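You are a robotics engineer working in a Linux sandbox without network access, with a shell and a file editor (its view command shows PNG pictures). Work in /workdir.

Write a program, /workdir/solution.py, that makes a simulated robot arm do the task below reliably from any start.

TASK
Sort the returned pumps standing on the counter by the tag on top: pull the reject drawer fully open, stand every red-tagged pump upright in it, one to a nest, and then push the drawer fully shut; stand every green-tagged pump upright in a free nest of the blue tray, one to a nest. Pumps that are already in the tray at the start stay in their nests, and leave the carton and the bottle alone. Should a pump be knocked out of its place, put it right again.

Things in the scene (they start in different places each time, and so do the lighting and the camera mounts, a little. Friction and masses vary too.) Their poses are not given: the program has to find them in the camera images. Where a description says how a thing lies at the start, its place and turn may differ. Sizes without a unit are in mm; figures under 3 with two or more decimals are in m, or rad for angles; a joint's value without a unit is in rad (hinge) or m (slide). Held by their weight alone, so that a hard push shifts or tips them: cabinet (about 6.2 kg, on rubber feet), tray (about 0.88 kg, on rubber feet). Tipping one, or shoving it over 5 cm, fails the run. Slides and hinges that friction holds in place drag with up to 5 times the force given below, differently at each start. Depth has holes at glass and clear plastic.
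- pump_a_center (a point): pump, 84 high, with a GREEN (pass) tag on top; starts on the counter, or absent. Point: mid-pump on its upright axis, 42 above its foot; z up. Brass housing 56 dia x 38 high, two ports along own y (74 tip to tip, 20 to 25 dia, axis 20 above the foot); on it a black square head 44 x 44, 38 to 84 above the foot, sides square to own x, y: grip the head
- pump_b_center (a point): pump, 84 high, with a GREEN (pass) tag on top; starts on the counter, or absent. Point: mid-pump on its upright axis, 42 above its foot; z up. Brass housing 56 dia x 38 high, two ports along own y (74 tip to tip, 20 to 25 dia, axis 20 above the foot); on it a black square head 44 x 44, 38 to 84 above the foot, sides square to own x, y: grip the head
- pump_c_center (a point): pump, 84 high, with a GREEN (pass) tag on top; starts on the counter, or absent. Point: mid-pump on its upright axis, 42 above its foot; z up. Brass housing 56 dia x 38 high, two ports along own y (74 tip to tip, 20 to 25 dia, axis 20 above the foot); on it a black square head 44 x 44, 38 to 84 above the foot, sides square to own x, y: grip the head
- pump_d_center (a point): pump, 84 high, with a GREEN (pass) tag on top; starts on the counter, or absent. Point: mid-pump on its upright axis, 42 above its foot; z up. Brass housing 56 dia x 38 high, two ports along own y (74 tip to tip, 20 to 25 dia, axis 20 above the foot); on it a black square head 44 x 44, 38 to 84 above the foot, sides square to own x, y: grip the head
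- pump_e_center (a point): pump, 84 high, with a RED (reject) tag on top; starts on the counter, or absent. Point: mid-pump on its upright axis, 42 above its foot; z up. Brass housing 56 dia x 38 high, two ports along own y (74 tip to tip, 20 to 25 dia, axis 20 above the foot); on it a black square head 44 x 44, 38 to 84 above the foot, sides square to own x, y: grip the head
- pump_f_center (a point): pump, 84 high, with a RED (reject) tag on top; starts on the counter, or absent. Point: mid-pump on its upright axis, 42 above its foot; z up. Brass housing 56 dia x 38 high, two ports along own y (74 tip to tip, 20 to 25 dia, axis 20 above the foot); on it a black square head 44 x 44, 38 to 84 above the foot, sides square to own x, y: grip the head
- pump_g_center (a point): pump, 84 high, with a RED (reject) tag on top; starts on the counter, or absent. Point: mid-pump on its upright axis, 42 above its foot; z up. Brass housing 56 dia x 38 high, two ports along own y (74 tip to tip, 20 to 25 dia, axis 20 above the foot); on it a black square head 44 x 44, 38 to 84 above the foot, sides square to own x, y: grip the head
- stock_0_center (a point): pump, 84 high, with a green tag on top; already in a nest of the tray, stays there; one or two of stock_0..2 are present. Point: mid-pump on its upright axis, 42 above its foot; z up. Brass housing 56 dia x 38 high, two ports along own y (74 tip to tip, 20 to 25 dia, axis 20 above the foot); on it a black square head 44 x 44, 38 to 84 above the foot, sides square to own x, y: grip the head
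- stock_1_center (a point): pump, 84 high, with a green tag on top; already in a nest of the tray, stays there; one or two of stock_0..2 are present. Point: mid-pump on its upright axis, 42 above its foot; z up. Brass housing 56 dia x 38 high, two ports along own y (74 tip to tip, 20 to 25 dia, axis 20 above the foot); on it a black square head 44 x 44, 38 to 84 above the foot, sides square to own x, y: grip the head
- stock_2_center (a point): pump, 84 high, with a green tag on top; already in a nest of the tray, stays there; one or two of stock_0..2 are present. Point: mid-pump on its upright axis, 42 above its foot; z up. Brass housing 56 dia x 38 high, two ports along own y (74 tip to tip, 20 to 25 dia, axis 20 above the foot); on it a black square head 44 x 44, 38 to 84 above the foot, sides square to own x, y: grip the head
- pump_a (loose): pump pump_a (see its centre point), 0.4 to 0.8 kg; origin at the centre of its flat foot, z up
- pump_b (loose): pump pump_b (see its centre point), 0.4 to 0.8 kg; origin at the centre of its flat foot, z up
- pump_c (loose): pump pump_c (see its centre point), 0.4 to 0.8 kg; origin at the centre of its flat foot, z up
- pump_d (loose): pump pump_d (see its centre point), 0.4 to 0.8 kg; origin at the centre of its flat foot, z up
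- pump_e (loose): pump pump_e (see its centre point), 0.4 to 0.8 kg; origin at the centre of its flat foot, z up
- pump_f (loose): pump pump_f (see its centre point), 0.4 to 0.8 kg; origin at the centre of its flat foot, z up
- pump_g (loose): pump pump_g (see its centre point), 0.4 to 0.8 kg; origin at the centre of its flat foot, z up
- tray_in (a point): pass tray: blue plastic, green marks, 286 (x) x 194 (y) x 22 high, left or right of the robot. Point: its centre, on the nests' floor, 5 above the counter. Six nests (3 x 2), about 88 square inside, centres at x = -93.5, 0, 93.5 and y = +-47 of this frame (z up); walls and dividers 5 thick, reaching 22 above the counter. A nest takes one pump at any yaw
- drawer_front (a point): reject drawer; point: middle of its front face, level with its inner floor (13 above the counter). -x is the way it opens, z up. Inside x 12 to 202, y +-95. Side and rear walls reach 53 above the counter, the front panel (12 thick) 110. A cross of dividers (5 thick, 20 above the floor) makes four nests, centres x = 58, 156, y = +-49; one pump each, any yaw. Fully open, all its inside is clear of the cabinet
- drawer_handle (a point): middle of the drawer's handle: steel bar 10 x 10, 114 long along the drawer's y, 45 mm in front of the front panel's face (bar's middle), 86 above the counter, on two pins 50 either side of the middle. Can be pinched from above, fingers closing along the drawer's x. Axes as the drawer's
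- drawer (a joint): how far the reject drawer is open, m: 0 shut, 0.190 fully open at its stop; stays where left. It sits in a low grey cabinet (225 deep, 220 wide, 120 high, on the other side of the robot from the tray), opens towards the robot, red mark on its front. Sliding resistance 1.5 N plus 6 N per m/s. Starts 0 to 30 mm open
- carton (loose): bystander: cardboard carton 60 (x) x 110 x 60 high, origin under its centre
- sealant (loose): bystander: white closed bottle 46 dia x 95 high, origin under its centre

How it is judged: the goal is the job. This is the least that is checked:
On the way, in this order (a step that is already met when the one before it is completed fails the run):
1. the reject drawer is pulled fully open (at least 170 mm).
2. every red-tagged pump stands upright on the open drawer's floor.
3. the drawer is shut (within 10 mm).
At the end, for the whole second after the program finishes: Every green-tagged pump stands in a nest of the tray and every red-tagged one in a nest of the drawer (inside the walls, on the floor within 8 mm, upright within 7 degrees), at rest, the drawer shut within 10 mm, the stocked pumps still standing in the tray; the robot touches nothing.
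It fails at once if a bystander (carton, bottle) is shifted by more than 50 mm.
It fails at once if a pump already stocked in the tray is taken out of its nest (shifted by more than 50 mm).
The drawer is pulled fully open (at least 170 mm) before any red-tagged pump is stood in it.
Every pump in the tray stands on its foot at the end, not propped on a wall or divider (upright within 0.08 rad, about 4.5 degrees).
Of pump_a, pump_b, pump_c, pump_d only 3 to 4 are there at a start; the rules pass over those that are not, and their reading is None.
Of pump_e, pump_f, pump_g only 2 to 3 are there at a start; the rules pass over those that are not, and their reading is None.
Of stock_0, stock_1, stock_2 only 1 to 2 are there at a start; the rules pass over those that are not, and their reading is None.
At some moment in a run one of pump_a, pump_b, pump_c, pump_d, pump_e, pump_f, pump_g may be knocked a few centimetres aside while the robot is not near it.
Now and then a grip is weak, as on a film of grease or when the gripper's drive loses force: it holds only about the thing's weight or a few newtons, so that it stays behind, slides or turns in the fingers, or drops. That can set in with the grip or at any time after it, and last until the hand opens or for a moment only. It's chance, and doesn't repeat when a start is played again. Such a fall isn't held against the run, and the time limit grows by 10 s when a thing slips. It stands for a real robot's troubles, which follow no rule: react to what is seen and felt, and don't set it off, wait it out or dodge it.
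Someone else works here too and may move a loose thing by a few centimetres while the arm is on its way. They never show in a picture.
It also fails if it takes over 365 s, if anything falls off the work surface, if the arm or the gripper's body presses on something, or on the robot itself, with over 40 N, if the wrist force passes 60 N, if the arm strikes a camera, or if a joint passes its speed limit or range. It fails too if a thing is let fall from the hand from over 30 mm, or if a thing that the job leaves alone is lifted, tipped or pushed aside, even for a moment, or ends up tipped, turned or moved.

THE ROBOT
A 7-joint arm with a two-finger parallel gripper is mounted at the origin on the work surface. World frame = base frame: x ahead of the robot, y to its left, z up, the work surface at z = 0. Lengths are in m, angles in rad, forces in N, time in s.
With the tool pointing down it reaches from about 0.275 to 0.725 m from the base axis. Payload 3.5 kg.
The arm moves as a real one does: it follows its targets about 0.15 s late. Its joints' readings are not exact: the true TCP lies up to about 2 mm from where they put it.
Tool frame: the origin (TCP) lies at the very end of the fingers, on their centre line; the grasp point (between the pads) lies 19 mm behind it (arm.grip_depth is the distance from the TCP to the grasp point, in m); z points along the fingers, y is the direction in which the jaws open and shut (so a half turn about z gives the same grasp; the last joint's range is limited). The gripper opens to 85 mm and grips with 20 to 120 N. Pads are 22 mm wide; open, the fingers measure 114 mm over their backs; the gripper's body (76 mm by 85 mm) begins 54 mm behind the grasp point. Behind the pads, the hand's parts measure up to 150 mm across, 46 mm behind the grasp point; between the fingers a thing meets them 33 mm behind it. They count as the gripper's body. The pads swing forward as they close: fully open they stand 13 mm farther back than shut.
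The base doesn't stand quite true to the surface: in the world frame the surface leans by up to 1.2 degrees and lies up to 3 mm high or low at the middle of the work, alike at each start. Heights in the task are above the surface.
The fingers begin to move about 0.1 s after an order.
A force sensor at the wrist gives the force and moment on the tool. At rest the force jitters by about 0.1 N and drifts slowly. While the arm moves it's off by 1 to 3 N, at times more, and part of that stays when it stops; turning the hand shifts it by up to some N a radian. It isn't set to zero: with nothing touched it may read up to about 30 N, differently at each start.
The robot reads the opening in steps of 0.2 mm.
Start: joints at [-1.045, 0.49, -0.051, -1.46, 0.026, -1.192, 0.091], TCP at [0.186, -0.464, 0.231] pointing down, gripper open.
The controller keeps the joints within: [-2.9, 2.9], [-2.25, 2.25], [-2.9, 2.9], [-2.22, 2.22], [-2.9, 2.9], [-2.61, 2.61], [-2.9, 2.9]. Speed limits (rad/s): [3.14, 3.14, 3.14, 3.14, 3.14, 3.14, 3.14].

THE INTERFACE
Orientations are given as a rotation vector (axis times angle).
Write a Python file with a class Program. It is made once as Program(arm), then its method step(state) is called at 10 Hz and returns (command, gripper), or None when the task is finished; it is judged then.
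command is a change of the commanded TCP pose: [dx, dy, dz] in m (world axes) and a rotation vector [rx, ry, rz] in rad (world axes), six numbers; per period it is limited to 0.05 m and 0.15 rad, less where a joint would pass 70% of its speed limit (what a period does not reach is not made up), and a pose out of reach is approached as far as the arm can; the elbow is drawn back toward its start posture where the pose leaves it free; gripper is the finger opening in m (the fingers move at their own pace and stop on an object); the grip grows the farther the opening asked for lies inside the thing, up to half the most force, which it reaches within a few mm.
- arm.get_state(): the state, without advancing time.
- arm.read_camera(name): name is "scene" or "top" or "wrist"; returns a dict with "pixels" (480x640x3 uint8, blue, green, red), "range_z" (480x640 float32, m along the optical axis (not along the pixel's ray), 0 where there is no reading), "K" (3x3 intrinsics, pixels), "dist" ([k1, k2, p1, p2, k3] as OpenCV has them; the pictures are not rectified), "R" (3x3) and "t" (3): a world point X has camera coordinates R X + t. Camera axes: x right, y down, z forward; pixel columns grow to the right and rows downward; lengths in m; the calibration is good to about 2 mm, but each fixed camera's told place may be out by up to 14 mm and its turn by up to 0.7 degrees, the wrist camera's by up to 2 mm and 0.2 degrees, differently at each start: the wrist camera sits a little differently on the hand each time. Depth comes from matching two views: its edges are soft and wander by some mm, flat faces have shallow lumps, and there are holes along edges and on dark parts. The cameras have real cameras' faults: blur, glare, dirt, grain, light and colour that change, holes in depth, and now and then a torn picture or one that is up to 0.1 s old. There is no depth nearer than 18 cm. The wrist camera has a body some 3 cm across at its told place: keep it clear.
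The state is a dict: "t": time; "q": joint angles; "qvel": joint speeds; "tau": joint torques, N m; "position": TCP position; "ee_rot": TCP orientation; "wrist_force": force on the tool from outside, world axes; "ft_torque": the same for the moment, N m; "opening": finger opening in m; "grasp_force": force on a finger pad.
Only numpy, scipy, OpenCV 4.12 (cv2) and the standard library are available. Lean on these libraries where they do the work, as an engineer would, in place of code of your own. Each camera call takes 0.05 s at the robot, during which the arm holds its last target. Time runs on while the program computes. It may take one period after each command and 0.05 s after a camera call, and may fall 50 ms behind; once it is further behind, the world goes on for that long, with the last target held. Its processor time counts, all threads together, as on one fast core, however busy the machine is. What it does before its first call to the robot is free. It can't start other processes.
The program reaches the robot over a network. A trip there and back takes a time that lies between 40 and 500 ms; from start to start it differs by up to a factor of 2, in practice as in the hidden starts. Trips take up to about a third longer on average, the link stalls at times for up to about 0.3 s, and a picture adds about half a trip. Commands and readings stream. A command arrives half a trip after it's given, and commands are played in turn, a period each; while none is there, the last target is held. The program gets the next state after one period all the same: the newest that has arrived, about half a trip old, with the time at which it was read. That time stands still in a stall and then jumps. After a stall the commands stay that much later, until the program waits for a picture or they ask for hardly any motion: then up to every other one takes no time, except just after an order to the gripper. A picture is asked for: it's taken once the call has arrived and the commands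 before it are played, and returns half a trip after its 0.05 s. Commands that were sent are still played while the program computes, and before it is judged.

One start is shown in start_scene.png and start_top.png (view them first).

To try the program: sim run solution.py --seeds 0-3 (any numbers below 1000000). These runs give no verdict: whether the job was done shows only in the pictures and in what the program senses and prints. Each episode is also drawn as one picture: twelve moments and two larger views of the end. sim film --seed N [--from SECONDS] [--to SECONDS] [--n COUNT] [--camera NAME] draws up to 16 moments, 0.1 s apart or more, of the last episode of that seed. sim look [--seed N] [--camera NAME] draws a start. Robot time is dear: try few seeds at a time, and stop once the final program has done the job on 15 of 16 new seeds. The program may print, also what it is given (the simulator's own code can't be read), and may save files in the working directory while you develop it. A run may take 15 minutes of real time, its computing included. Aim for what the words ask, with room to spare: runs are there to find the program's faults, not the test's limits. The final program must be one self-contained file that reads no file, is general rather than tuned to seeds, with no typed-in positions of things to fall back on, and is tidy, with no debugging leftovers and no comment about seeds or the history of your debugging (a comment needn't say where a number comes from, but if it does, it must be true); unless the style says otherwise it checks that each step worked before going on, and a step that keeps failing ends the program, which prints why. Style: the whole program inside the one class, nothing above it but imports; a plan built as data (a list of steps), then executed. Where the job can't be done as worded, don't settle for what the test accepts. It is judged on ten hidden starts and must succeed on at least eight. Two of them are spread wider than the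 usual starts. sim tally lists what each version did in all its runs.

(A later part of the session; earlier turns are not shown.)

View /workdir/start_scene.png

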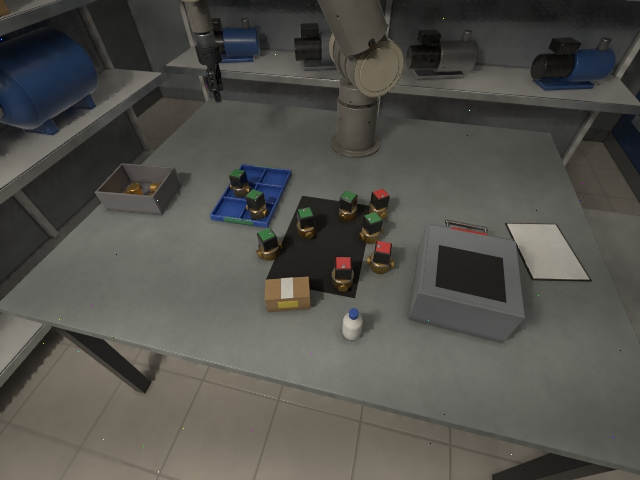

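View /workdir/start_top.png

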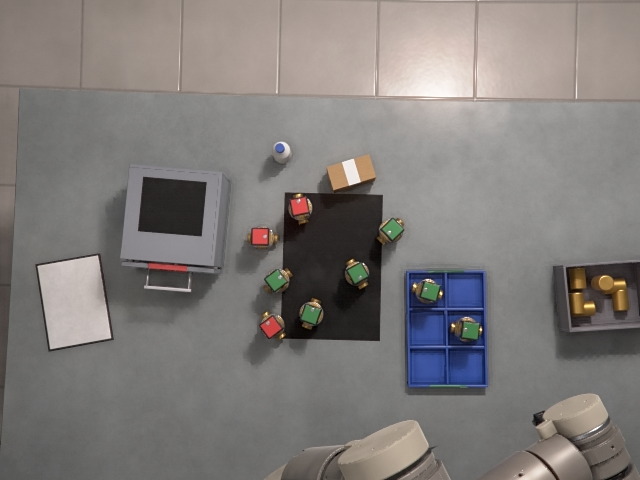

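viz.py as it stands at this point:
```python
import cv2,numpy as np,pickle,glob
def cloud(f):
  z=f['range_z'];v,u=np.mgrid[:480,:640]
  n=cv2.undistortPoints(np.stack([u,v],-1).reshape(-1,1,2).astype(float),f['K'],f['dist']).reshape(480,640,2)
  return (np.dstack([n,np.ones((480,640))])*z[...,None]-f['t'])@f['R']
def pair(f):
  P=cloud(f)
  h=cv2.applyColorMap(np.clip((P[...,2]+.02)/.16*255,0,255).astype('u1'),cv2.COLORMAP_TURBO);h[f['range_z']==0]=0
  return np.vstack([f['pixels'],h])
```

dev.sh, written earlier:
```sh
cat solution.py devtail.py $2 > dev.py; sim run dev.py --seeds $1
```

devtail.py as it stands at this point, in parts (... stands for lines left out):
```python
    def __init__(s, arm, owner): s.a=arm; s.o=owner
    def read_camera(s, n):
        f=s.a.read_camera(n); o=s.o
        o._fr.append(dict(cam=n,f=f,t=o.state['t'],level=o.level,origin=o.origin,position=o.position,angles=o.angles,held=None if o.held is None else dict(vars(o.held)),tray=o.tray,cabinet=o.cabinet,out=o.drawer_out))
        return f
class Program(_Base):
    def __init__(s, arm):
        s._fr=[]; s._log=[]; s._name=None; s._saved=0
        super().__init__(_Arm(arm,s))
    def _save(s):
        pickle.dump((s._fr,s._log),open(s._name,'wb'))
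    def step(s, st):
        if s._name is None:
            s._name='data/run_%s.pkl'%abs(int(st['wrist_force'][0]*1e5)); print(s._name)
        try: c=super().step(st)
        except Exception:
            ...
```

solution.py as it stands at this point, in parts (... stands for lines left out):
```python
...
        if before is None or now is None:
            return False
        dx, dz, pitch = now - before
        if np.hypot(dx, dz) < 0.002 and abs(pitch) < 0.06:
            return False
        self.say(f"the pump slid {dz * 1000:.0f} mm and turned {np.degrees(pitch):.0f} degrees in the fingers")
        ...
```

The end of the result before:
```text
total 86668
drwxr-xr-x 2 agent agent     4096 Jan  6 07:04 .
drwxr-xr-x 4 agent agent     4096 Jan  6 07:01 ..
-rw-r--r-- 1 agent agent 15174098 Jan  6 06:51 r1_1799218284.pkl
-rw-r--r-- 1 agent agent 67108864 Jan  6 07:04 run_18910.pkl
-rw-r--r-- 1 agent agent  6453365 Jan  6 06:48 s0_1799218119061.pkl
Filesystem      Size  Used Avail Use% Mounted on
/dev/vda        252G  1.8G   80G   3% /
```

```bash
cd /workdir; rm data/run_*; python3 - <<'E'
s=open('devtail.py').read()
s=s.replace("o._fr.append(dict(","o._put(dict(")
s=s.replace('''    def _save(s):
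        pickle.dump((s._fr,s._log),open(s._name,'wb'))''','''    def _put(s,d):
        with open(s._name+'_f%05.1f.pkl'%d['t'],'wb') as f: pickle.dump(d,f)
    def _save(s):
        with open(s._name+'_log.pkl','wb') as f: pickle.dump(s._log,f)''').replace("'data/run_%s.pkl'","'data/run_%s'")
open('devtail.py','w').write(s)
s=open('solution.py').read()
s=s.replace("np.hypot(dx, dz) < 0.002 and abs(pitch) < 0.06","np.hypot(dx, dz) < 0.005")
open('solution.py','w').write(s)
E
time sh dev.sh 0-1
```

```text
seed 0: ran (147.41 s, 0.32 s of it while the program computed)
  peaks (forces smoothed over 0.04 s; joint_speed as a share of its limit): {'wrist_N': 35.69, 'joint_speed': 0.69}; upsets: ['pump_c knocked at 52.8 s']
  printed:
    data/run_248568
    [  9.3 s] tray [ 526.9 -379.9    1.6] (0.1 -1.6 1.5|0.0) (-2.4 1.8 1.4|0.0)
    [  9.3 s] cab [542.8 400.5  -3.1] out 28.0
    [ 11.2 s] pumps: {'green': 5, 'red': 2}, of which 2 in the tray
    [ 11.2 s] done: survey the counter
    [ 14.8 s] tray [ 526.8 -380.     1.7] 
    [ 20.8 s] tag [  1.8 -40.1  -0.2] top [  0.   0. -38.]
    [ 20.8 s] gripped a green pump
    [ 24.4 s] tag [  0.1 -37.8  -0.4] top [  0.   0. -38.]
    [ 31.1 s] tray [ 526.8 -379.9    1.5] (1.1 -0.9 1.6|0.0)
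    [ 37.5 s] tag [  1.7 -39.8   1.4] top [  0.   0. -38.]
    [ 37.5 s] gripped a green pump
    [ 44.2 s] tag [ -0.5 -37.1   0.3] top [  0.   0. -38.]
    [ 51.6 s] tray [ 526.6 -380.3    1.5] (-2.1 -1.6 1.2|0.0) (1.7 -0.7 1.4|0.0)
    [ 58.4 s] tag [  1.  -39.1  -1.2] top [ -0.   0. -38.]
    [ 58.4 s] gripped a green pump
    [ 62.6 s] tag [ -0.1 -36.9  -0.5] top [ -0.   0. -38.]
    [ 68.8 s] tray [ 526.4 -380.1    1.6] (-4.8 2.3 1.3|0.0) (0.0 -0.5 1.7|0.0) (2.0 -0.5 1.6|0.0)
    [ 68.8 s] done: stand the green pumps in the tray
    [ 72.7 s] cab [543.  400.8  -3.4] out 28.2
    [ 88.1 s] cab [542.  400.3  -3.2] out 189.3
    [ 88.1 s] done: open the drawer
    [ 89.8 s] cab [542.  400.4  -3.3] out 189.1
    [ 96.0 s] tag [  1.7 -40.6   0. ] top [ -0.   0. -38.]
    [ 96.0 s] gripped a red pump
    [ 99.4 s] tag [  0.4 -38.7   0.6] top [ -0.   0. -38.]
    [105.7 s] cab [542.  400.2  -3.1] out 189.1
    [112.8 s] tag [  2.4 -41.4   2.6] top [ -0.   0. -38.]
    [112.8 s] gripped a red pump
    [117.4 s] tag [ -0.3 -38.2   0.3] top [ -0.   0. -38.]
    [123.6 s] cab [541.8 400.2  -3.2] out 189.0
    [123.6 s] done: stand the red pumps in the drawer
    [123.6 s] red (1.1 -0.0 0.6|0.0) (1.8 -0.1 0.6|0.0)
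    [141.9 s] cab [541.5 400.3  -3.3] out -0.2
    [141.9 s] done: shut the drawer
    [145.8 s] tray [ 526.2 -380.     1.5] (-4.6 2.5 1.3|0.0) (0.8 -0.5 1.6|0.0) (2.0 -1.3 1.6|0.0)
    [145.8 s] done: check the tray again
    [145.8 s] all pumps are sorted and the drawer is shut
seed 1: ran (152.69 s, 0.28 s of it while the program computed)
  peaks (forces smoothed over 0.04 s; joint_speed as a share of its limit): {'wrist_N': 30.69, 'joint_speed': 0.42}; upsets: ['pump_d knocked at 48.3 s']
  printed:
    data/run_55667
    [  9.7 s] tray [483.5 352.5  -0.5] (4.3 3.1 1.0|0.0) (-0.8 1.4 0.7|0.0)
    [  9.7 s] cab [ 592.9 -279.1    3.2] out 8.5
    [ 13.0 s] pumps: {'green': 5, 'red': 2}, of which 2 in the tray
    [ 13.0 s] done: survey the counter
    [ 15.5 s] tray [ 4.835e+02  3.521e+02 -4.000e-01] 
    [ 21.6 s] tag [ -1.3 -36.5   2.9] top [ -0.   0. -38.]
    [ 21.6 s] gripped a green pump
    [ 24.9 s] tag [  2.  -41.1   2.3] top [ -0.   0. -38.]
    [ 24.9 s] the pump slid -5 mm and turned -1 degrees in the fingers
    [ 32.0 s] tray [ 4.836e+02  3.526e+02 -4.000e-01] (-3.0 0.6 0.9|0.0)
    [ 38.3 s] tag [ -0.4 -36.8  -2.2] top [ -0.   0. -38.]
    [ 38.3 s] gripped a green pump
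    [ 42.4 s] tag [ -0.3 -36.2   0.8] top [ -0.   0. -38.]
    [ 50.3 s] tray [ 4.833e+02  3.532e+02 -4.000e-01] (-2.9 -0.1 1.0|0.0) (-4.2 10.4 1.0|0.0)
    [ 59.3 s] tag [  1.5 -38.8   0.9] top [ -0.   0. -38.]
    [ 59.3 s] gripped a green pump
    [ 63.5 s] tag [  2.  -40.    1.9] top [ -0.   0. -38.]
    [ 70.9 s] tray [483.2 353.3  -0.8] (-3.0 0.7 0.9|0.0) (-4.4 10.4 0.9|0.0) (2.6 2.1 0.9|0.0)
    [ 70.9 s] done: stand the green pumps in the tray
    [ 74.5 s] cab [ 592.6 -279.3    3.4] out 8.1
    [ 94.0 s] cab [ 592.3 -280.1    3.6] out 187.2
    [ 94.0 s] done: open the drawer
    [ 95.7 s] cab [ 591.8 -279.5    3.4] out 187.9
    [101.9 s] tag [  1.1 -39.5  -0.2] top [ -0.   0. -38.]
    [101.9 s] gripped a red pump
    [105.1 s] tag [ -0.5 -36.2  -0.2] top [ -0.   0. -38.]
    [112.0 s] cab [ 591.9 -279.6    3.3] out 188.5
    [118.2 s] tag [  0.5 -38.7  -0.9] top [  0.   0. -38.]
    [118.2 s] gripped a red pump
    [122.5 s] tag [ -0.  -36.7   0.6] top [  0.   0. -38.]
    [129.3 s] cab [ 591.9 -280.     3.4] out 188.7
    [129.3 s] done: stand the red pumps in the drawer
    [129.3 s] red (0.9 1.9 0.3|0.0) (1.6 1.9 0.5|0.0)
    [147.2 s] cab [ 591.6 -279.7    3.5] out 0.6
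    [147.2 s] done: shut the drawer
    [151.0 s] tray [483.  352.9  -0.5] (-2.7 0.5 0.8|0.0) (-3.8 10.8 0.7|0.0) (3.1 2.9 0.9|0.0)
    [151.0 s] done: check the tray again
    [151.0 s] all pumps are sorted and the drawer is shut
seed 0 drawn, picture: /workdir/pics/film_6_0.png
seed 1 drawn, picture: /workdir/pics/film_6_1.png
2 run

real	2m6.331s
user	0m0.030s
sys	0m0.007s
```

View /workdir/pics/film_6_0.png

```bash
cd /workdir; cat >> viz.py <<'E'
def frames(run): return [pickle.load(open(n,'rb')) for n in sorted(glob.glob(f'data/run_{run}_f*'))]
def sheet(ims,cols,name='a.png',s=1):
  ims=[cv2.resize(i,None,fx=s,fy=s,interpolation=cv2.INTER_AREA) for i in ims]
  while len(ims)%cols: ims.append(ims[0]*0)
  cv2.imwrite(name,np.vstack([np.hstack(ims[i:i+cols]) for i in range(0,len(ims),cols)]))
def trace(run,a,b,k=1):
  np.set_printoptions(precision=1,suppress=True,linewidth=170)
  L=pickle.load(open(f'data/run_{run}_log.pkl','rb'));f0=L[0][0]['wrist_force']
  for s,p,w,pc in L[::k]:
    if a<s['t']<b and p is not None: print('%.2f'%s['t'],pc*1e3,(s['position']-p)*1e3,s['wrist_force']-f0,'%.1f %.1f %.1f'%(w*1e3,s['opening']*1e3,s['grasp_force']))
def peaks(run,th=14):
  L=pickle.load(open(f'data/run_{run}_log.pkl','rb'));f0=L[0][0]['wrist_force'];last=-9
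  F=np.array([s['wrist_force']-f0 for s,*_ in L]);n=np.linalg.norm(F,axis=1)
  print([(round(L[i][0]['t'],1),F[i].round().tolist()) for i in range(len(n)) if n[i]>th and n[i]==n[max(0,i-15):i+15].max()])
E
python3 -c "
from viz import *
for r in (248568,55667): peaks(r)
trace(248568,19,30);trace(248568,75,86)
sheet([d['f']['pixels'] for d in frames(248568)[:7]]+[d['f']['pixels'] for r in (248568,55667) for d in frames(r) if d['held']][:13],5,s=.6)
"
```

View /workdir/a.png

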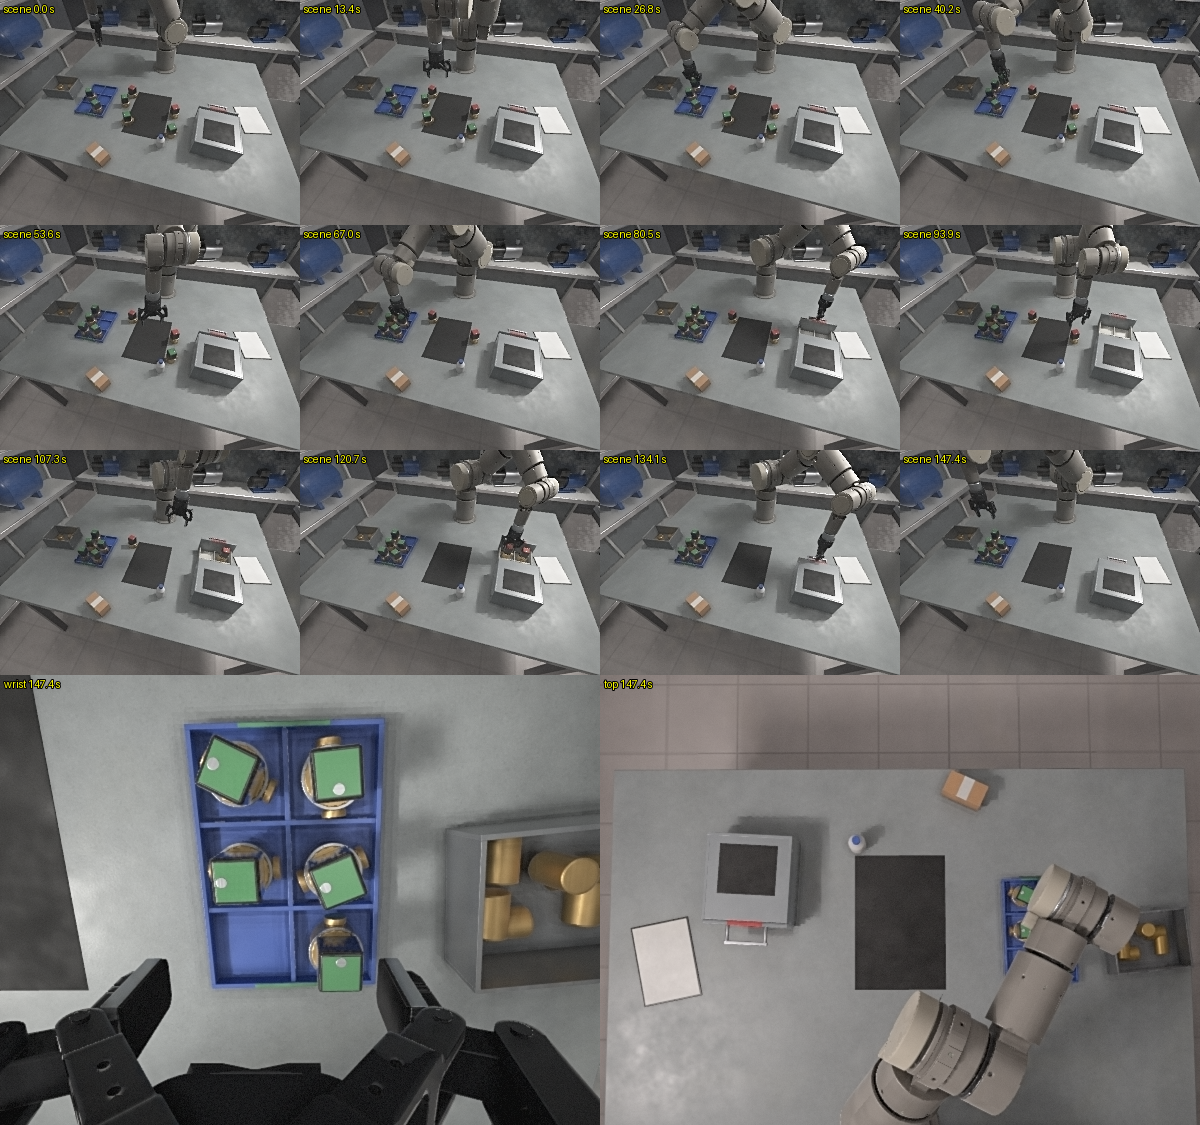

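```text
[(84.0, [13.0, -5.0, -18.0]), (132.3, [-6.0, -6.0, 20.0]), (136.7, [-17.0, -7.0, 32.0])]
[(67.7, [-4.0, 1.0, 17.0]), (84.7, [5.0, 1.0, -17.0]), (87.0, [5.0, 2.0, -17.0]), (89.1, [14.0, 1.0, -17.0]), (140.6, [-6.0, 3.0, 25.0]), (143.3, [-18.0, 5.0, 24.0])]
19.04 [ 522.3 -176.1   73. ] [ 0.4  0.1 46. ] [-4.  -2.9  0.3] 68.0 68.0 0.0
19.17 [ 522.3 -176.1   63. ] [ 0.   0.2 43.8] [-4.  -2.6  0.5] 68.0 68.0 0.0
19.27 [ 522.3 -176.1   54.9] [-0.1  0.2 40.9] [-4.8 -2.4 -0.4] 68.0 68.0 0.0
19.36 [ 522.3 -176.1   49.5] [-0.2  0.2 35.9] [-4.2 -3.3 -1.8] 68.0 68.0 0.0
19.46 [ 522.3 -176.1   47.5] [-0.3  0.2 26.8] [-4.1 -2.  -0.3] 68.0 68.0 0.0
19.56 [ 522.3 -176.1   47.5] [-0.4  0.1 16.7] [-3.1 -2.6 -0.4] 68.0 68.0 0.0
19.67 [ 522.3 -176.1   47.5] [-0.5  0.1  7.9] [-3.9 -1.8 -0.8] 68.0 68.0 0.0
19.77 [ 522.3 -176.1   47.5] [-0.6  0.1  2.5] [-3.7 -2.5 -0.3] 68.0 68.0 0.0
19.87 [ 522.3 -176.1   47.5] [-0.5 -0.   0.2] [-4.  -2.8 -0.7] 68.0 68.0 0.0
19.96 [ 522.3 -176.1   47.5] [-0.2 -0.1  0. ] [-3.7 -2.4  0.1] 30.0 68.0 0.0
20.07 [ 522.3 -176.1   47.5] [-0.3 -0.1 -0. ] [-3.5 -2.3 -0.1] 30.0 68.0 0.0
20.14 [ 522.3 -176.1   47.5] [-0.5 -0.1 -0.2] [-3.7 -2.4  0.1] 30.0 68.0 0.0
20.26 [ 522.3 -176.1   47.5] [-0.8  0.  -0.5] [-3.6 -2.3 -0.3] 30.0 65.6 0.0
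20.36 [ 522.3 -176.1   47.5] [-1.   0.  -0.7] [-3.8 -2.4 -0.2] 30.0 51.2 0.0
20.45 [ 522.3 -176.1   47.5] [-0.5 -0.2 -0.3] [-1.7 -2.4 -5.2] 30.0 43.3 63.1
20.55 [ 522.3 -176.1   47.5] [-0.5 -0.  -0.4] [-3.4 -1.6  3.5] 30.0 43.3 64.1
20.66 [ 522.3 -176.1   47.5] [-0.5 -0.  -0.5] [-4.2 -1.3  3.6] 30.0 43.3 64.1
20.75 [ 522.3 -176.1   51.2] [-0.5 -0.1 -4.2] [-4.7 -1.2  4.2] 30.0 43.3 64.1
21.12 [ 522.3 -176.1   61.2] [ -0.4  -0.3 -14.1] [-4.7 -1.6  3.8] 30.0 43.3 64.3
21.21 [ 522.3 -176.1   75.6] [ -0.4  -0.4 -28.6] [-4.3 -1.9  3. ] 30.0 43.3 64.4
21.32 [ 522.3 -176.1   92.7] [ -1.5   0.1 -45.5] [-2.8 -2.7 -7.3] 30.0 43.3 63.2
21.43 [ 522.3 -176.1  110.7] [ -3.3   0.8 -56.8] [-4.2 -1.6 -7.8] 30.0 43.3 63.1
21.54 [ 522.3 -176.1  127.9] [ -1.2  -0.3 -58.3] [-4.4 -2.2 -6. ] 30.0 43.3 63.1
21.63 [ 522.3 -176.1  142.3] [ -0.5  -0.6 -58.2] [-3.4 -2.  -6.9] 30.0 43.3 63.1
21.72 [ 522.3 -176.1  152.3] [ -0.7  -0.6 -54.8] [-3.9 -2.4 -6.7] 30.0 43.3 63.1
21.84 [ 522.3 -176.1  156. ] [ -0.8  -0.8 -36.8] [-2.5 -1.9 -5.5] 30.0 43.3 63.0
21.93 [ 521.  -179.8  156. ] [  0.8   3.1 -22.1] [-3.5 -2.3 -4. ] 30.0 43.3 63.0
22.04 [ 517.4 -190.1  156. ] [ 5.  14.3 -8.7] [-3.9 -2.  -4.8] 30.0 43.3 63.0
22.12 [ 511.9 -206.   156. ] [10.7 30.1 -3.4] [-3.1 -2.8 -5.5] 30.0 43.3 63.0
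22.15 [ 504.9 -226.4  156. ] [17.6 50.4 -2.3] [-3.4 -2.  -6.1] 30.0 43.3 63.0
22.15 [ 496.8 -250.   156. ] [25.8 74.1 -2.5] [-3.4 -2.  -6.1] 30.0 43.3 63.0
22.43 [ 487.8 -275.9  156. ] [29.4 85.7 -0.7] [-4.  -3.5 -6.3] 30.0 43.3 63.0
22.52 [ 478.5 -302.9  156. ] [ 38.5 111.5  -0.7] [-2.7  0.6 -6.4] 30.0 43.3 63.0
22.64 [ 469.2 -329.9  156. ] [ 43.  123.9  -1. ] [-4.6 -1.5 -6.3] 30.0 43.3 63.0
22.73 [ 460.3 -355.8  156. ] [ 44.7 129.7  -1.1] [-4.4 -2.1 -4.6] 30.0 43.3 63.0
22.84 [ 452.1 -379.5  156. ] [ 44.2 128.3  -1.2] [-1.9 -0.7 -7.1] 30.0 43.3 63.0
22.93 [ 445.1 -399.8  156. ] [ 43.1 125.3  -1.2] [-4.9  0.8 -5.8] 30.0 43.3 63.0
23.02 [ 439.6 -415.7  156. ] [ 40.  116.6  -1.2] [-5.5 -1.2 -7.3] 30.0 43.3 63.0
23.12 [ 436. -426.  156.] [ 34.9 102.3  -1.2] [-4.3 -0.7 -6.3] 30.0 43.3 63.0
23.23 [ 434.8 -429.7  156. ] [24.7 75.3 -1. ] [-4.3 -1.2 -6.2] 30.0 43.3 63.0
23.33 [ 434.8 -429.7  156. ] [16.1 51.6 -1. ] [-3.7 -1.6 -6.1] 30.0 43.3 62.9
23.42 [ 434.8 -429.7  156. ] [10.1 34.4 -1. ] [-3.3 -1.5 -6.1] 30.0 43.3 62.9
23.52 [ 434.8 -429.7  156. ] [ 3.3 16.1 -1.1] [-3.2 -1.4 -7.8] 30.0 43.3 62.9
23.63 [ 434.8 -429.7  156. ] [-0.4  4.6 -1.1] [-3.6 -2.4 -6.8] 30.0 43.3 62.9
23.72 [ 434.8 -429.7  156. ] [-0.8  1.2 -1. ] [-3.9 -2.1 -5.9] 30.0 43.3 62.9
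23.81 [ 434.8 -429.7  156. ] [-0.3  0.8 -0.8] [-3.1 -1.4 -6.2] 30.0 43.3 62.9
23.93 [ 434.8 -429.7  156. ] [ 0.3  1.  -1.3] [-3.2 -1.3 -7. ] 30.0 43.3 63.0
24.00 [ 434.8 -429.7  156. ] [ 0.4  0.6 -1.2] [-3.4 -1.5 -6.8] 30.0 43.3 62.9
24.06 [ 434.8 -429.7  156. ] [ 0.5  0.3 -1.1] [-3.5 -1.1 -7.5] 30.0 43.3 62.9
24.06 [ 434.8 -429.7  156. ] [ 0.5  0.3 -1.1] [-3.5 -1.1 -7.5] 30.0 43.3 62.9
24.34 [ 434.8 -429.7  156. ] [-0.4  0.1 -0.5] [-3.  -1.7 -6.5] 30.0 43.3 62.9
24.44 [ 434.8 -429.7  152.7] [-0.5  0.2  2.9] [-3.2 -1.5 -6.4] 30.0 43.3 63.0
24.93 [ 434.8 -429.7  144. ] [-0.3 -0.  11.6] [-3.3 -1.2 -6.5] 30.0 43.3 62.9
25.05 [ 434.8 -429.7  131.6] [-0.2 -0.  23.9] [-3.2 -1.2 -6.4] 30.0 43.3 62.9
25.15 [ 434.8 -429.7  117.5] [ 0.3 -0.4 37. ] [-3.5 -1.3 -6. ] 30.0 43.3 62.9
25.24 [ 434.8 -429.7  103.4] [ 0.9 -0.9 46.6] [-2.5 -3.  -4.5] 30.0 43.3 63.0
25.35 [ 434.8 -429.7   91. ] [ 0.5 -0.1 46. ] [-4.7 -1.5 -5.8] 30.0 43.3 63.0
25.43 [ 434.8 -429.7   82.3] [ 0.3  0.6 42.6] [-3.8 -0.8 -6.8] 30.0 43.3 63.0
25.55 [ 434.8 -429.7   79. ] [ 0.4  0.9 29.1] [-2.7 -1.9 -7.3] 30.0 43.3 63.0
25.65 [ 434.8 -429.7   78.3] [ 0.2  1.1 16.9] [-3.2 -1.1 -7.4] 30.0 43.3 63.0
25.75 [ 434.8 -429.7   76.4] [-0.3  0.6  9.5] [-4.  -1.3 -5.8] 30.0 43.3 63.0
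25.78 [ 434.8 -429.7   73.6] [-0.3  0.6 10. ] [-3.3 -0.9 -6.9] 30.0 43.3 63.0
25.78 [ 434.8 -429.7   70.2] [-0.3  0.6 13.4] [-3.3 -0.9 -6.9] 30.0 43.3 63.0
26.05 [ 434.8 -429.7   66.5] [-0.6 -0.8 12.3] [-3.2 -1.4 -5.8] 30.0 43.3 63.0
26.15 [ 434.8 -429.7   62.8] [-0.6 -0.9 15.8] [-3.2 -1.5 -5.9] 30.0 43.3 63.0
26.25 [ 434.8 -429.7   59.4] [-0.3 -0.8 17.5] [-3.4 -1.7 -5.8] 30.0 43.3 63.0
26.35 [ 434.8 -429.7   56.6] [-0.3 -0.2 17.2] [-3.1 -1.8 -6.5] 30.0 43.3 63.0
26.44 [ 434.8 -429.7   54.7] [-0.4 -0.1 15.9] [-3.3 -2.  -6.3] 30.0 43.3 63.0
26.53 [ 434.8 -429.7   54. ] [-0.4 -0.1 13.2] [-3.2 -1.1 -6.8] 30.0 43.3 63.0
26.66 [ 434.8 -429.7   54. ] [-0.4 -0.   8.6] [-3.5 -0.5 -6.2] 30.0 43.3 63.0
26.75 [ 434.8 -429.7   54. ] [-0.4 -0.   5.5] [-3.3 -2.  -6.8] 30.0 43.3 63.0
26.83 [ 434.8 -429.7   54. ] [-0.4 -0.   3.1] [-3.9 -1.6 -6.7] 30.0 43.3 63.0
26.92 [ 434.8 -429.7   54. ] [-0.4 -0.   1.2] [-3.4 -1.3 -6.8] 30.0 43.3 63.0
26.92 [ 434.8 -429.7   54. ] [-0.4 -0.   1.2] [-3.4 -1.3 -6.8] 30.0 43.3 63.0
27.15 [ 434.8 -429.7   54. ] [-0.3 -0.2 -0.3] [-3.  -1.4 -6.4] 30.0 43.3 63.0
27.25 [ 434.8 -429.7   53.6] [-0.4 -0.1 -0.1] [-3.  -1.3 -6.8] 30.0 43.3 63.0
27.35 [ 434.8 -429.7   53.2] [-0.4 -0.   0.1] [-3.  -1.2 -6.8] 30.0 43.3 63.0
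27.45 [ 434.8 -429.7   52.8] [-0.5  0.   0.4] [-3.  -1.2 -6.5] 30.0 43.3 63.0
27.55 [ 434.8 -429.7   52.4] [-0.5  0.1  0.6] [-3.1 -1.1 -6.6] 30.0 43.3 63.0
27.65 [ 434.8 -429.7   52. ] [-0.6  0.1  0.9] [-3.1 -1.2 -6.5] 30.0 43.3 63.0
27.76 [ 434.8 -429.7   51.6] [-0.5  0.   1.1] [-3.2 -1.  -6.5] 30.0 43.3 63.0
27.85 [ 434.8 -429.7   51.2] [-0.4  0.   1.3] [-3.5 -1.2 -6.5] 30.0 43.3 63.0
27.94 [ 434.8 -429.7   50.8] [-0.4 -0.1  1.5] [-3.4 -1.3 -6.5] 30.0 43.3 63.0
28.06 [ 434.8 -429.7   50.4] [-0.3 -0.1  1.8] [-3.3 -0.8 -5. ] 30.0 43.3 63.2
28.15 [ 434.8 -429.7   52. ] [-0.2 -0.3  0.1] [-3.5 -0.5 -3.6] 30.0 43.3 63.5
28.23 [ 434.8 -429.7   52. ] [-0.2 -0.4  0.1] [-4.  -0.2 -1.7] 60.0 43.3 63.7
28.35 [ 434.8 -429.7   52. ] [-0.  -0.5  0.1] [-4.3  0.3  1.4] 60.0 43.3 64.0
28.42 [ 434.8 -429.7   52. ] [-0.  -0.6  0.1] [-4.7  0.8  3.6] 60.0 43.3 64.2
28.42 [ 434.8 -429.7   52. ] [-0.  -0.6  0.1] [-4.7  0.8  3.6] 60.0 43.3 64.2
28.42 [ 434.8 -429.7   52. ] [-0.  -0.6  0.1] [-4.7  0.8  3.6] 60.0 43.3 64.2
28.75 [ 434.8 -429.7   56.4] [ 0.2 -0.8 -4.9] [-3.4 -1.2  0.4] 60.0 59.3 0.0
28.84 [ 434.8 -429.7   68.2] [  0.1  -0.8 -16.8] [-3.4 -1.  -0.4] 60.0 59.9 0.0
28.95 [ 434.8 -429.7   85.2] [ -0.2  -0.6 -33.8] [-3.2 -0.9  0.3] 60.0 59.9 0.0
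29.05 [ 434.8 -429.7  105.4] [ -0.5  -0.5 -54.3] [-3.4 -0.9 -0.1] 60.0 59.9 0.0
29.15 [ 434.8 -429.7  126.6] [ -1.   -0.3 -75.4] [-2.9 -1.6 -0.4] 60.0 59.9 0.0
29.25 [ 434.8 -429.7  146.8] [ -2.3   0.8 -92.4] [-3.6 -1.5 -1.2] 60.0 59.9 0.0
29.35 [ 434.8 -429.7  163.8] [ -2.6   1.  -98.9] [-3.7 -0.8  0.1] 60.0 59.9 0.0
29.43 [ 434.8 -429.7  175.6] [ -1.5  -0.1 -96.4] [-3.1 -1.6  0.9] 60.0 59.9 0.0
29.55 [ 434.8 -429.7  180. ] [ -1.   -0.5 -78. ] [-3.3 -0.  -1.3] 60.0 59.9 0.0
29.64 [ 437.9 -428.   182.4] [ -4.   -2.2 -61.2] [-3.4 -0.8 -1.8] 85.0 59.9 0.0
29.74 [ 446.4 -423.5  188.8] [-12.2  -6.9 -47.1] [-2.7 -0.5 -0.1] 85.0 59.9 0.0
29.83 [ 458.6 -416.8  198.1] [-24.3 -13.6 -39.7] [-2.7 -0.5  0.2] 85.0 59.9 0.0
29.93 [ 473.2 -409.   209.2] [-38.7 -21.7 -37. ] [-3.1 -0.6  0.6] 85.0 59.9 0.0
75.03 [470.  405.1 150. ] [1.3 1.  6. ] [-3.2 -5.2 -0.7] 32.0 31.9 0.0
75.14 [470.  405.1 150. ] [0.9 0.5 3. ] [-2.3 -4.6 -0.6] 32.0 31.9 0.0
75.23 [470.  405.1 150. ] [0.3 0.2 1.4] [-2.6 -4.9 -0. ] 32.0 31.9 0.0
75.33 [470.  405.1 150. ] [-0.8 -0.7 -0.1] [-2.6 -5.  -0.1] 32.0 31.9 0.0
75.43 [470.  405.1 148.5] [-0.4 -0.4  1.3] [-2.5 -4.9  0.3] 32.0 31.9 0.0
75.53 [470.  405.1 144.4] [-0.1 -0.   5.7] [-2.5 -4.9 -0.2] 32.0 31.9 0.0
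75.62 [470.  405.1 138.1] [-0.   0.1 11.9] [-2.4 -5.1  0. ] 32.0 31.9 0.0
75.73 [470.  405.1 130.3] [ 0.   0.1 19.5] [-2.7 -5.2  0.1] 32.0 31.9 0.0
75.84 [470.  405.1 121.4] [ 0.3  0.4 26.7] [-2.5 -4.8  0.5] 32.0 31.9 0.0
75.91 [470.  405.1 112. ] [ 0.4  0.6 33.7] [-2.8 -4.7  0.5] 32.0 31.9 0.0
76.03 [470.  405.1 102.6] [ 1.4  1.3 36.6] [-2.9 -5.1  0.6] 32.0 31.9 0.0
76.12 [470.  405.1  93.7] [ 0.8  1.  38.7] [-2.2 -5.   0.5] 32.0 31.9 0.0
76.23 [470.  405.1  85.9] [ 0.3  0.5 36. ] [-2.5 -5.3 -0.8] 32.0 31.9 0.0
76.33 [470.  405.1  79.6] [ 0.2  0.4 32.9] [-2.1 -4.6  0.2] 32.0 31.9 0.0
76.42 [470.  405.1  75.5] [ 0.1  0.3 28.5] [-2.9 -4.2  0.3] 32.0 31.9 0.0
76.54 [470.  405.1  74. ] [-0.   0.2 19.7] [-2.5 -4.3 -0.5] 32.0 31.9 0.0
76.63 [470.  405.1  74. ] [-0.1  0.1 12.6] [-3.1 -5.4  0.3] 32.0 31.9 0.0
76.71 [470.  405.1  74. ] [-0.1  0.   7.8] [-2.9 -5.2  0.4] 32.0 31.9 0.0
76.83 [470.  405.1  74. ] [-0.2 -0.   2.2] [-2.7 -5.2 -0.2] 32.0 31.9 0.0
76.92 [470.  405.1  74. ] [-0.5 -0.3  0.3] [-3.1 -4.7 -0.5] 32.0 31.9 0.0
77.04 [470.  405.1  74. ] [-1.  -0.9 -0.5] [-2.8 -5.1 -0.2] 32.0 31.9 0.0
77.14 [470.  405.1  74. ] [-0.5 -0.4 -0.1] [-2.6 -4.9 -0.3] 32.0 31.9 0.0
77.24 [470.  405.1  74. ] [-0.1 -0.1  0.1] [-2.6 -4.8 -0. ] 7.0 31.9 0.0
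77.33 [470.  405.1  74. ] [-0.1  0.   0. ] [-2.5 -5.  -0.2] 7.0 31.9 0.0
77.43 [470.  405.1  74. ] [ 0.   0.1 -0. ] [-2.5 -5.  -0.2] 7.0 31.9 0.0
77.51 [470.  405.1  74. ] [ 0.1  0.2 -0. ] [-2.4 -5.1 -0.2] 7.0 31.4 0.0
77.64 [470.  405.1  74. ] [ 0.2  0.3 -0. ] [-2.5 -4.9 -0.2] 7.0 12.5 0.0
77.74 [470.  405.1  74. ] [0.5 0.3 0.2] [-1.7 -4.8  2. ] 7.0 8.3 59.1
77.83 [470.  405.1  74. ] [0.5 0.3 0.2] [-1.2 -4.4  0.8] 7.0 8.3 58.9
77.94 [470.  405.1  74. ] [0.5 0.3 0.2] [-0.8 -4.3  0.6] 7.0 8.3 58.9
78.03 [469.5 405.1  74. ] [1.  0.3 0.2] [-0.2 -4.   0.5] 7.0 8.3 58.9
78.12 [468.  405.2  74. ] [2.5 0.2 0.2] [ 0.1 -3.7  0.7] 7.0 8.3 58.9
78.24 [465.6 405.3  74. ] [4.8 0.1 0.2] [ 0.7 -3.2  0.7] 7.0 8.3 58.9
78.30 [462.4 405.5  74. ] [ 8.  -0.1  0.2] [ 0.8 -3.2  1. ] 7.0 8.3 59.0
78.44 [458.4 405.8  74. ] [11.1 -0.3  0.2] [ 0.8 -2.7  0.3] 7.0 8.3 58.9
78.52 [453.7 406.   74. ] [15.  -0.6  0.1] [ 0.6 -3.6  1.5] 7.0 8.3 58.9
78.60 [448.4 406.4  74. ] [19.2 -0.8 -0. ] [ 1.1 -3.6  9.5] 7.0 8.3 60.1
78.74 [442.5 406.7  74. ] [20.7 -0.9 -0. ] [ 1.  -2.3  8.4] 7.0 8.3 59.9
78.83 [436.2 407.1  74. ] [23.5 -1.1 -0. ] [ 1.8 -3.3  8.7] 7.0 8.3 59.9
78.88 [429.4 407.5  74. ] [28.4 -1.4 -0. ] [ 1.5 -3.3  8.2] 7.0 8.3 59.9
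78.88 [422.3 407.9  74. ] [35.6 -1.8 -0.1] [ 1.5 -3.3  8.2] 7.0 8.3 59.9
78.88 [414.9 408.3  74. ] [43.  -2.2 -0.1] [ 1.5 -3.3  8.2] 7.0 8.3 59.9
79.23 [407.3 408.8  74. ] [35.8 -1.8 -0.1] [ 0.7 -3.9  6.5] 7.0 8.3 59.7
79.33 [399.5 409.2  74. ] [43.3 -2.3 -0.1] [ 2.3 -3.4  7.1] 7.0 8.3 59.8
79.44 [391.7 409.7  74. ] [45.6 -2.4 -0.2] [ 2.  -3.6  7.8] 7.0 8.3 59.8
79.46 [383.9 410.2  74. ] [52.3 -2.8 -0.2] [ 1.6 -3.3  7.1] 7.0 8.3 59.8
79.62 [376.2 410.6  74. ] [48.3 -2.6 -0.2] [ 1.4 -4.3  5.6] 7.0 8.3 59.6
79.74 [368.5 411.1  74. ] [47.3 -2.5 -0.2] [ 1.  -4.2  5.3] 7.0 8.3 59.5
79.82 [361.1 411.5  74. ] [49.  -2.6 -0.2] [ 1.7 -4.4  4.8] 7.0 8.3 59.4
79.93 [354.  411.9  74. ] [46.9 -2.5 -0.2] [ 1.2 -3.3  4.7] 7.0 8.3 59.4
80.03 [347.3 412.3  74. ] [45.5 -2.5 -0.2] [ 1.4 -3.7  3.3] 7.0 8.3 59.3
80.14 [340.9 412.7  74. ] [43.1 -2.3 -0.2] [ 1.3 -4.3  2.5] 7.0 8.3 59.2
80.23 [335. 413.  74.] [41.8 -2.2 -0.2] [ 1.5 -4.   2. ] 7.0 8.3 59.1
80.34 [329.7 413.4  74. ] [38.8 -2.1 -0.2] [ 1.1 -3.4  1. ] 7.0 8.3 59.0
80.44 [325.  413.6  74. ] [36.1 -1.9 -0.2] [ 2.  -3.2  0.5] 7.0 8.3 58.9
80.53 [321.  413.9  74. ] [33.5 -1.8 -0.2] [ 1.5 -3.4 -0.4] 7.0 8.3 58.8
80.64 [317.8 414.1  74. ] [29.4 -1.6 -0.2] [ 0.6 -2.4 -1.5] 7.0 8.3 58.7
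80.74 [315.4 414.2  74. ] [25.5 -1.3 -0.2] [ 1.7 -3.  -1.4] 7.0 8.3 58.7
80.83 [314.  414.3  74. ] [21.6 -1.1 -0.2] [ 1.1 -2.3 -2.3] 7.0 8.3 58.6
80.93 [313.4 414.3  74. ] [16.8 -0.8 -0.1] [ 1.3 -2.9 -3. ] 7.0 8.3 58.6
81.02 [313.4 414.3  74. ] [12.8 -0.6 -0.1] [ 1.2 -2.9 -3.4] 7.0 8.3 58.5
81.12 [313.4 414.3  74. ] [ 8.3 -0.4 -0.1] [ 0.6 -2.  -4. ] 7.0 8.3 58.4
81.24 [313.4 414.3  74. ] [ 4.5 -0.1 -0.1] [ 1.3 -2.  -4. ] 7.0 8.3 58.4
81.33 [313.4 414.3  74. ] [ 2.5 -0.  -0.1] [ 1.  -1.6 -4.2] 7.0 8.3 58.4
81.44 [313.4 414.3  74. ] [ 0.7  0.1 -0.1] [ 0.8 -1.5 -4.6] 7.0 8.3 58.4
81.53 [313.  414.3  74. ] [ 0.6  0.1 -0. ] [ 0.9 -1.5 -4.9] 7.0 8.3 58.4
81.63 [312.6 414.4  74. ] [0.8 0.1 0. ] [ 0.8 -0.7 -6.2] 7.0 8.3 58.4
81.67 [312.2 414.4  74. ] [1.1 0.  0. ] [ 0.8 -0.3 -6.6] 7.0 8.3 58.4
81.83 [311.8 414.4  74. ] [1.1 0.  0.1] [ 1.1  0.7 -8.6] 7.0 8.3 58.3
81.93 [311.4 414.4  74. ] [ 1.3 -0.   0.1] [ 1.1  1.4 -9.4] 7.0 8.3 58.3
82.03 [311.  414.5  74. ] [ 1.5 -0.3  0.1] [  0.8   0.5 -10.1] 7.0 8.3 58.3
82.13 [310.6 414.5  74. ] [ 1.6 -0.3  0.2] [  0.9   0.5 -11.7] 7.0 8.3 58.3
82.23 [310.2 414.5  74. ] [ 1.5 -0.4  0.2] [  1.    0.1 -12.2] 7.0 8.3 58.3
82.34 [309.8 414.5  74. ] [ 1.5 -0.5  0.3] [  1.1  -0.3 -12.9] 7.0 8.3 58.3
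82.40 [309.4 414.6  74. ] [ 1.7 -0.5  0.3] [  0.9  -0.9 -13.6] 7.0 8.3 58.2
82.53 [309.1 414.6  74. ] [ 1.6 -0.5  0.3] [  1.   -1.6 -14.5] 7.0 8.3 58.2
82.61 [308.7 414.6  74. ] [ 1.8 -0.5  0.3] [  1.2  -1.7 -14.9] 7.0 8.3 58.2
82.73 [308.3 414.6  74. ] [ 1.9 -0.5  0.3] [  1.   -1.6 -12.7] 7.0 8.3 58.5
82.83 [307.9 414.6  74. ] [ 2.1 -0.5  0.2] [  1.2  -1.8 -11.4] 7.0 8.3 58.6
82.92 [307.5 414.7  74. ] [ 2.2 -0.5  0.2] [  1.2  -2.  -11.6] 7.0 8.3 58.6
83.03 [307.1 414.7  74. ] [ 2.5 -0.5  0.2] [  2.1  -2.2 -11.2] 7.0 8.3 58.7
83.13 [306.7 414.7  74. ] [ 2.9 -0.5  0.2] [  3.7  -2.4 -12.2] 7.0 8.3 58.6
83.23 [306.3 414.7  74. ] [ 3.3 -0.5  0.3] [  5.   -2.7 -13.8] 7.0 8.3 58.4
83.33 [305.9 414.8  74. ] [ 3.7 -0.6  0.3] [  6.1  -2.9 -15.1] 7.0 8.3 58.3
83.43 [305.5 414.8  74. ] [ 4.1 -0.6  0.3] [  7.3  -3.1 -16.5] 7.0 8.3 58.2
83.54 [305.1 414.8  74. ] [ 4.5 -0.7  0.4] [  8.5  -3.8 -17.2] 7.0 8.3 58.2
83.64 [306.7 414.7  74. ] [ 2.9 -0.6  0.5] [  9.4  -4.3 -17.5] 7.0 8.3 58.2
83.73 [306.7 414.7  74. ] [ 2.9 -0.7  0.5] [ 10.7  -3.6 -17.7] 30.0 8.3 58.2
83.83 [306.7 414.7  74. ] [ 2.8 -0.7  0.6] [ 11.9  -3.8 -17.9] 30.0 8.3 58.2
83.93 [306.7 414.7  74. ] [ 2.8 -0.8  0.6] [ 12.8  -4.2 -18. ] 30.0 8.3 58.2
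84.03 [306.7 414.7  74. ] [ 2.5 -1.   0.6] [ 13.1  -4.8 -18.4] 30.0 8.3 58.2
84.13 [306.7 414.7  74. ] [ 2.3 -1.1  0.6] [ 12.4  -4.7 -18.3] 30.0 8.3 58.2
84.22 [306.7 414.7  74. ] [ 2.  -1.3  0.3] [ 4.6 -3.4 -1.7] 30.0 10.8 1.0
84.33 [306.7 414.7  74. ] [-0.5 -0.5  0.4] [-2.8 -4.4 -0.1] 30.0 26.6 0.0
84.44 [306.7 414.7  78.6] [-0.1 -0.7 -4.1] [-2.7 -4.8  0.5] 30.0 30.1 0.0
84.53 [306.7 414.7  90.6] [ -0.2  -0.3 -16.2] [-2.7 -4.9  0.5] 30.0 30.1 0.0
84.63 [306.7 414.7 107.5] [ -0.4  -0.2 -33.5] [-3.4 -4.8  0.1] 30.0 30.1 0.0
84.73 [306.7 414.7 127. ] [ -0.3  -0.4 -53. ] [-2.6 -5.1 -0. ] 30.0 30.1 0.0
84.84 [306.7 414.7 146.5] [ -0.2  -0.5 -72.5] [-2.6 -5.2  0.2] 30.0 30.1 0.0
84.93 [306.7 414.7 163.4] [ -0.5  -1.  -89.2] [-2.1 -5.3 -0.1] 30.0 30.1 0.0
85.04 [306.7 414.7 175.4] [ -1.5  -2.3 -97.5] [-2.1 -6.1 -1.3] 30.0 30.1 0.0
85.13 [306.7 414.7 180. ] [ -1.4  -1.7 -90.9] [-3.  -4.   0.1] 30.0 30.1 0.0
85.23 [308.2 414.6 180.8] [ -2.7  -0.4 -74.6] [-2.8 -4.4 -1.2] 85.0 30.1 0.0
85.33 [312.7 414.4 183.1] [ -6.9   0.2 -57.9] [-2.7 -5.  -0.6] 85.0 30.1 0.0
85.43 [319.8 413.9 186.7] [-13.7   0.8 -42.2] [-1.5 -4.9 -0.7] 85.0 30.1 0.0
85.53 [329.2 413.4 191.4] [-22.6   1.4 -29.7] [-2.4 -5.9  0.4] 85.0 30.1 0.0
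85.63 [340.5 412.7 197.2] [-33.8   2.5 -23. ] [-2.  -5.5  1.2] 85.0 30.1 0.0
85.72 [353.4 412.  203.8] [-46.9   3.3 -24.5] [-2.8 -4.9  1. ] 85.0 32.5 0.0
85.80 [367.7 411.1 211. ] [-60.7   3.5 -30.7] [-2.8 -5.1  0.1] 85.0 43.3 0.0
85.92 [382.9 410.2 218.7] [-71.4   4.7 -34.9] [-3.2 -3.7 -1.3] 85.0 61.8 0.0
```

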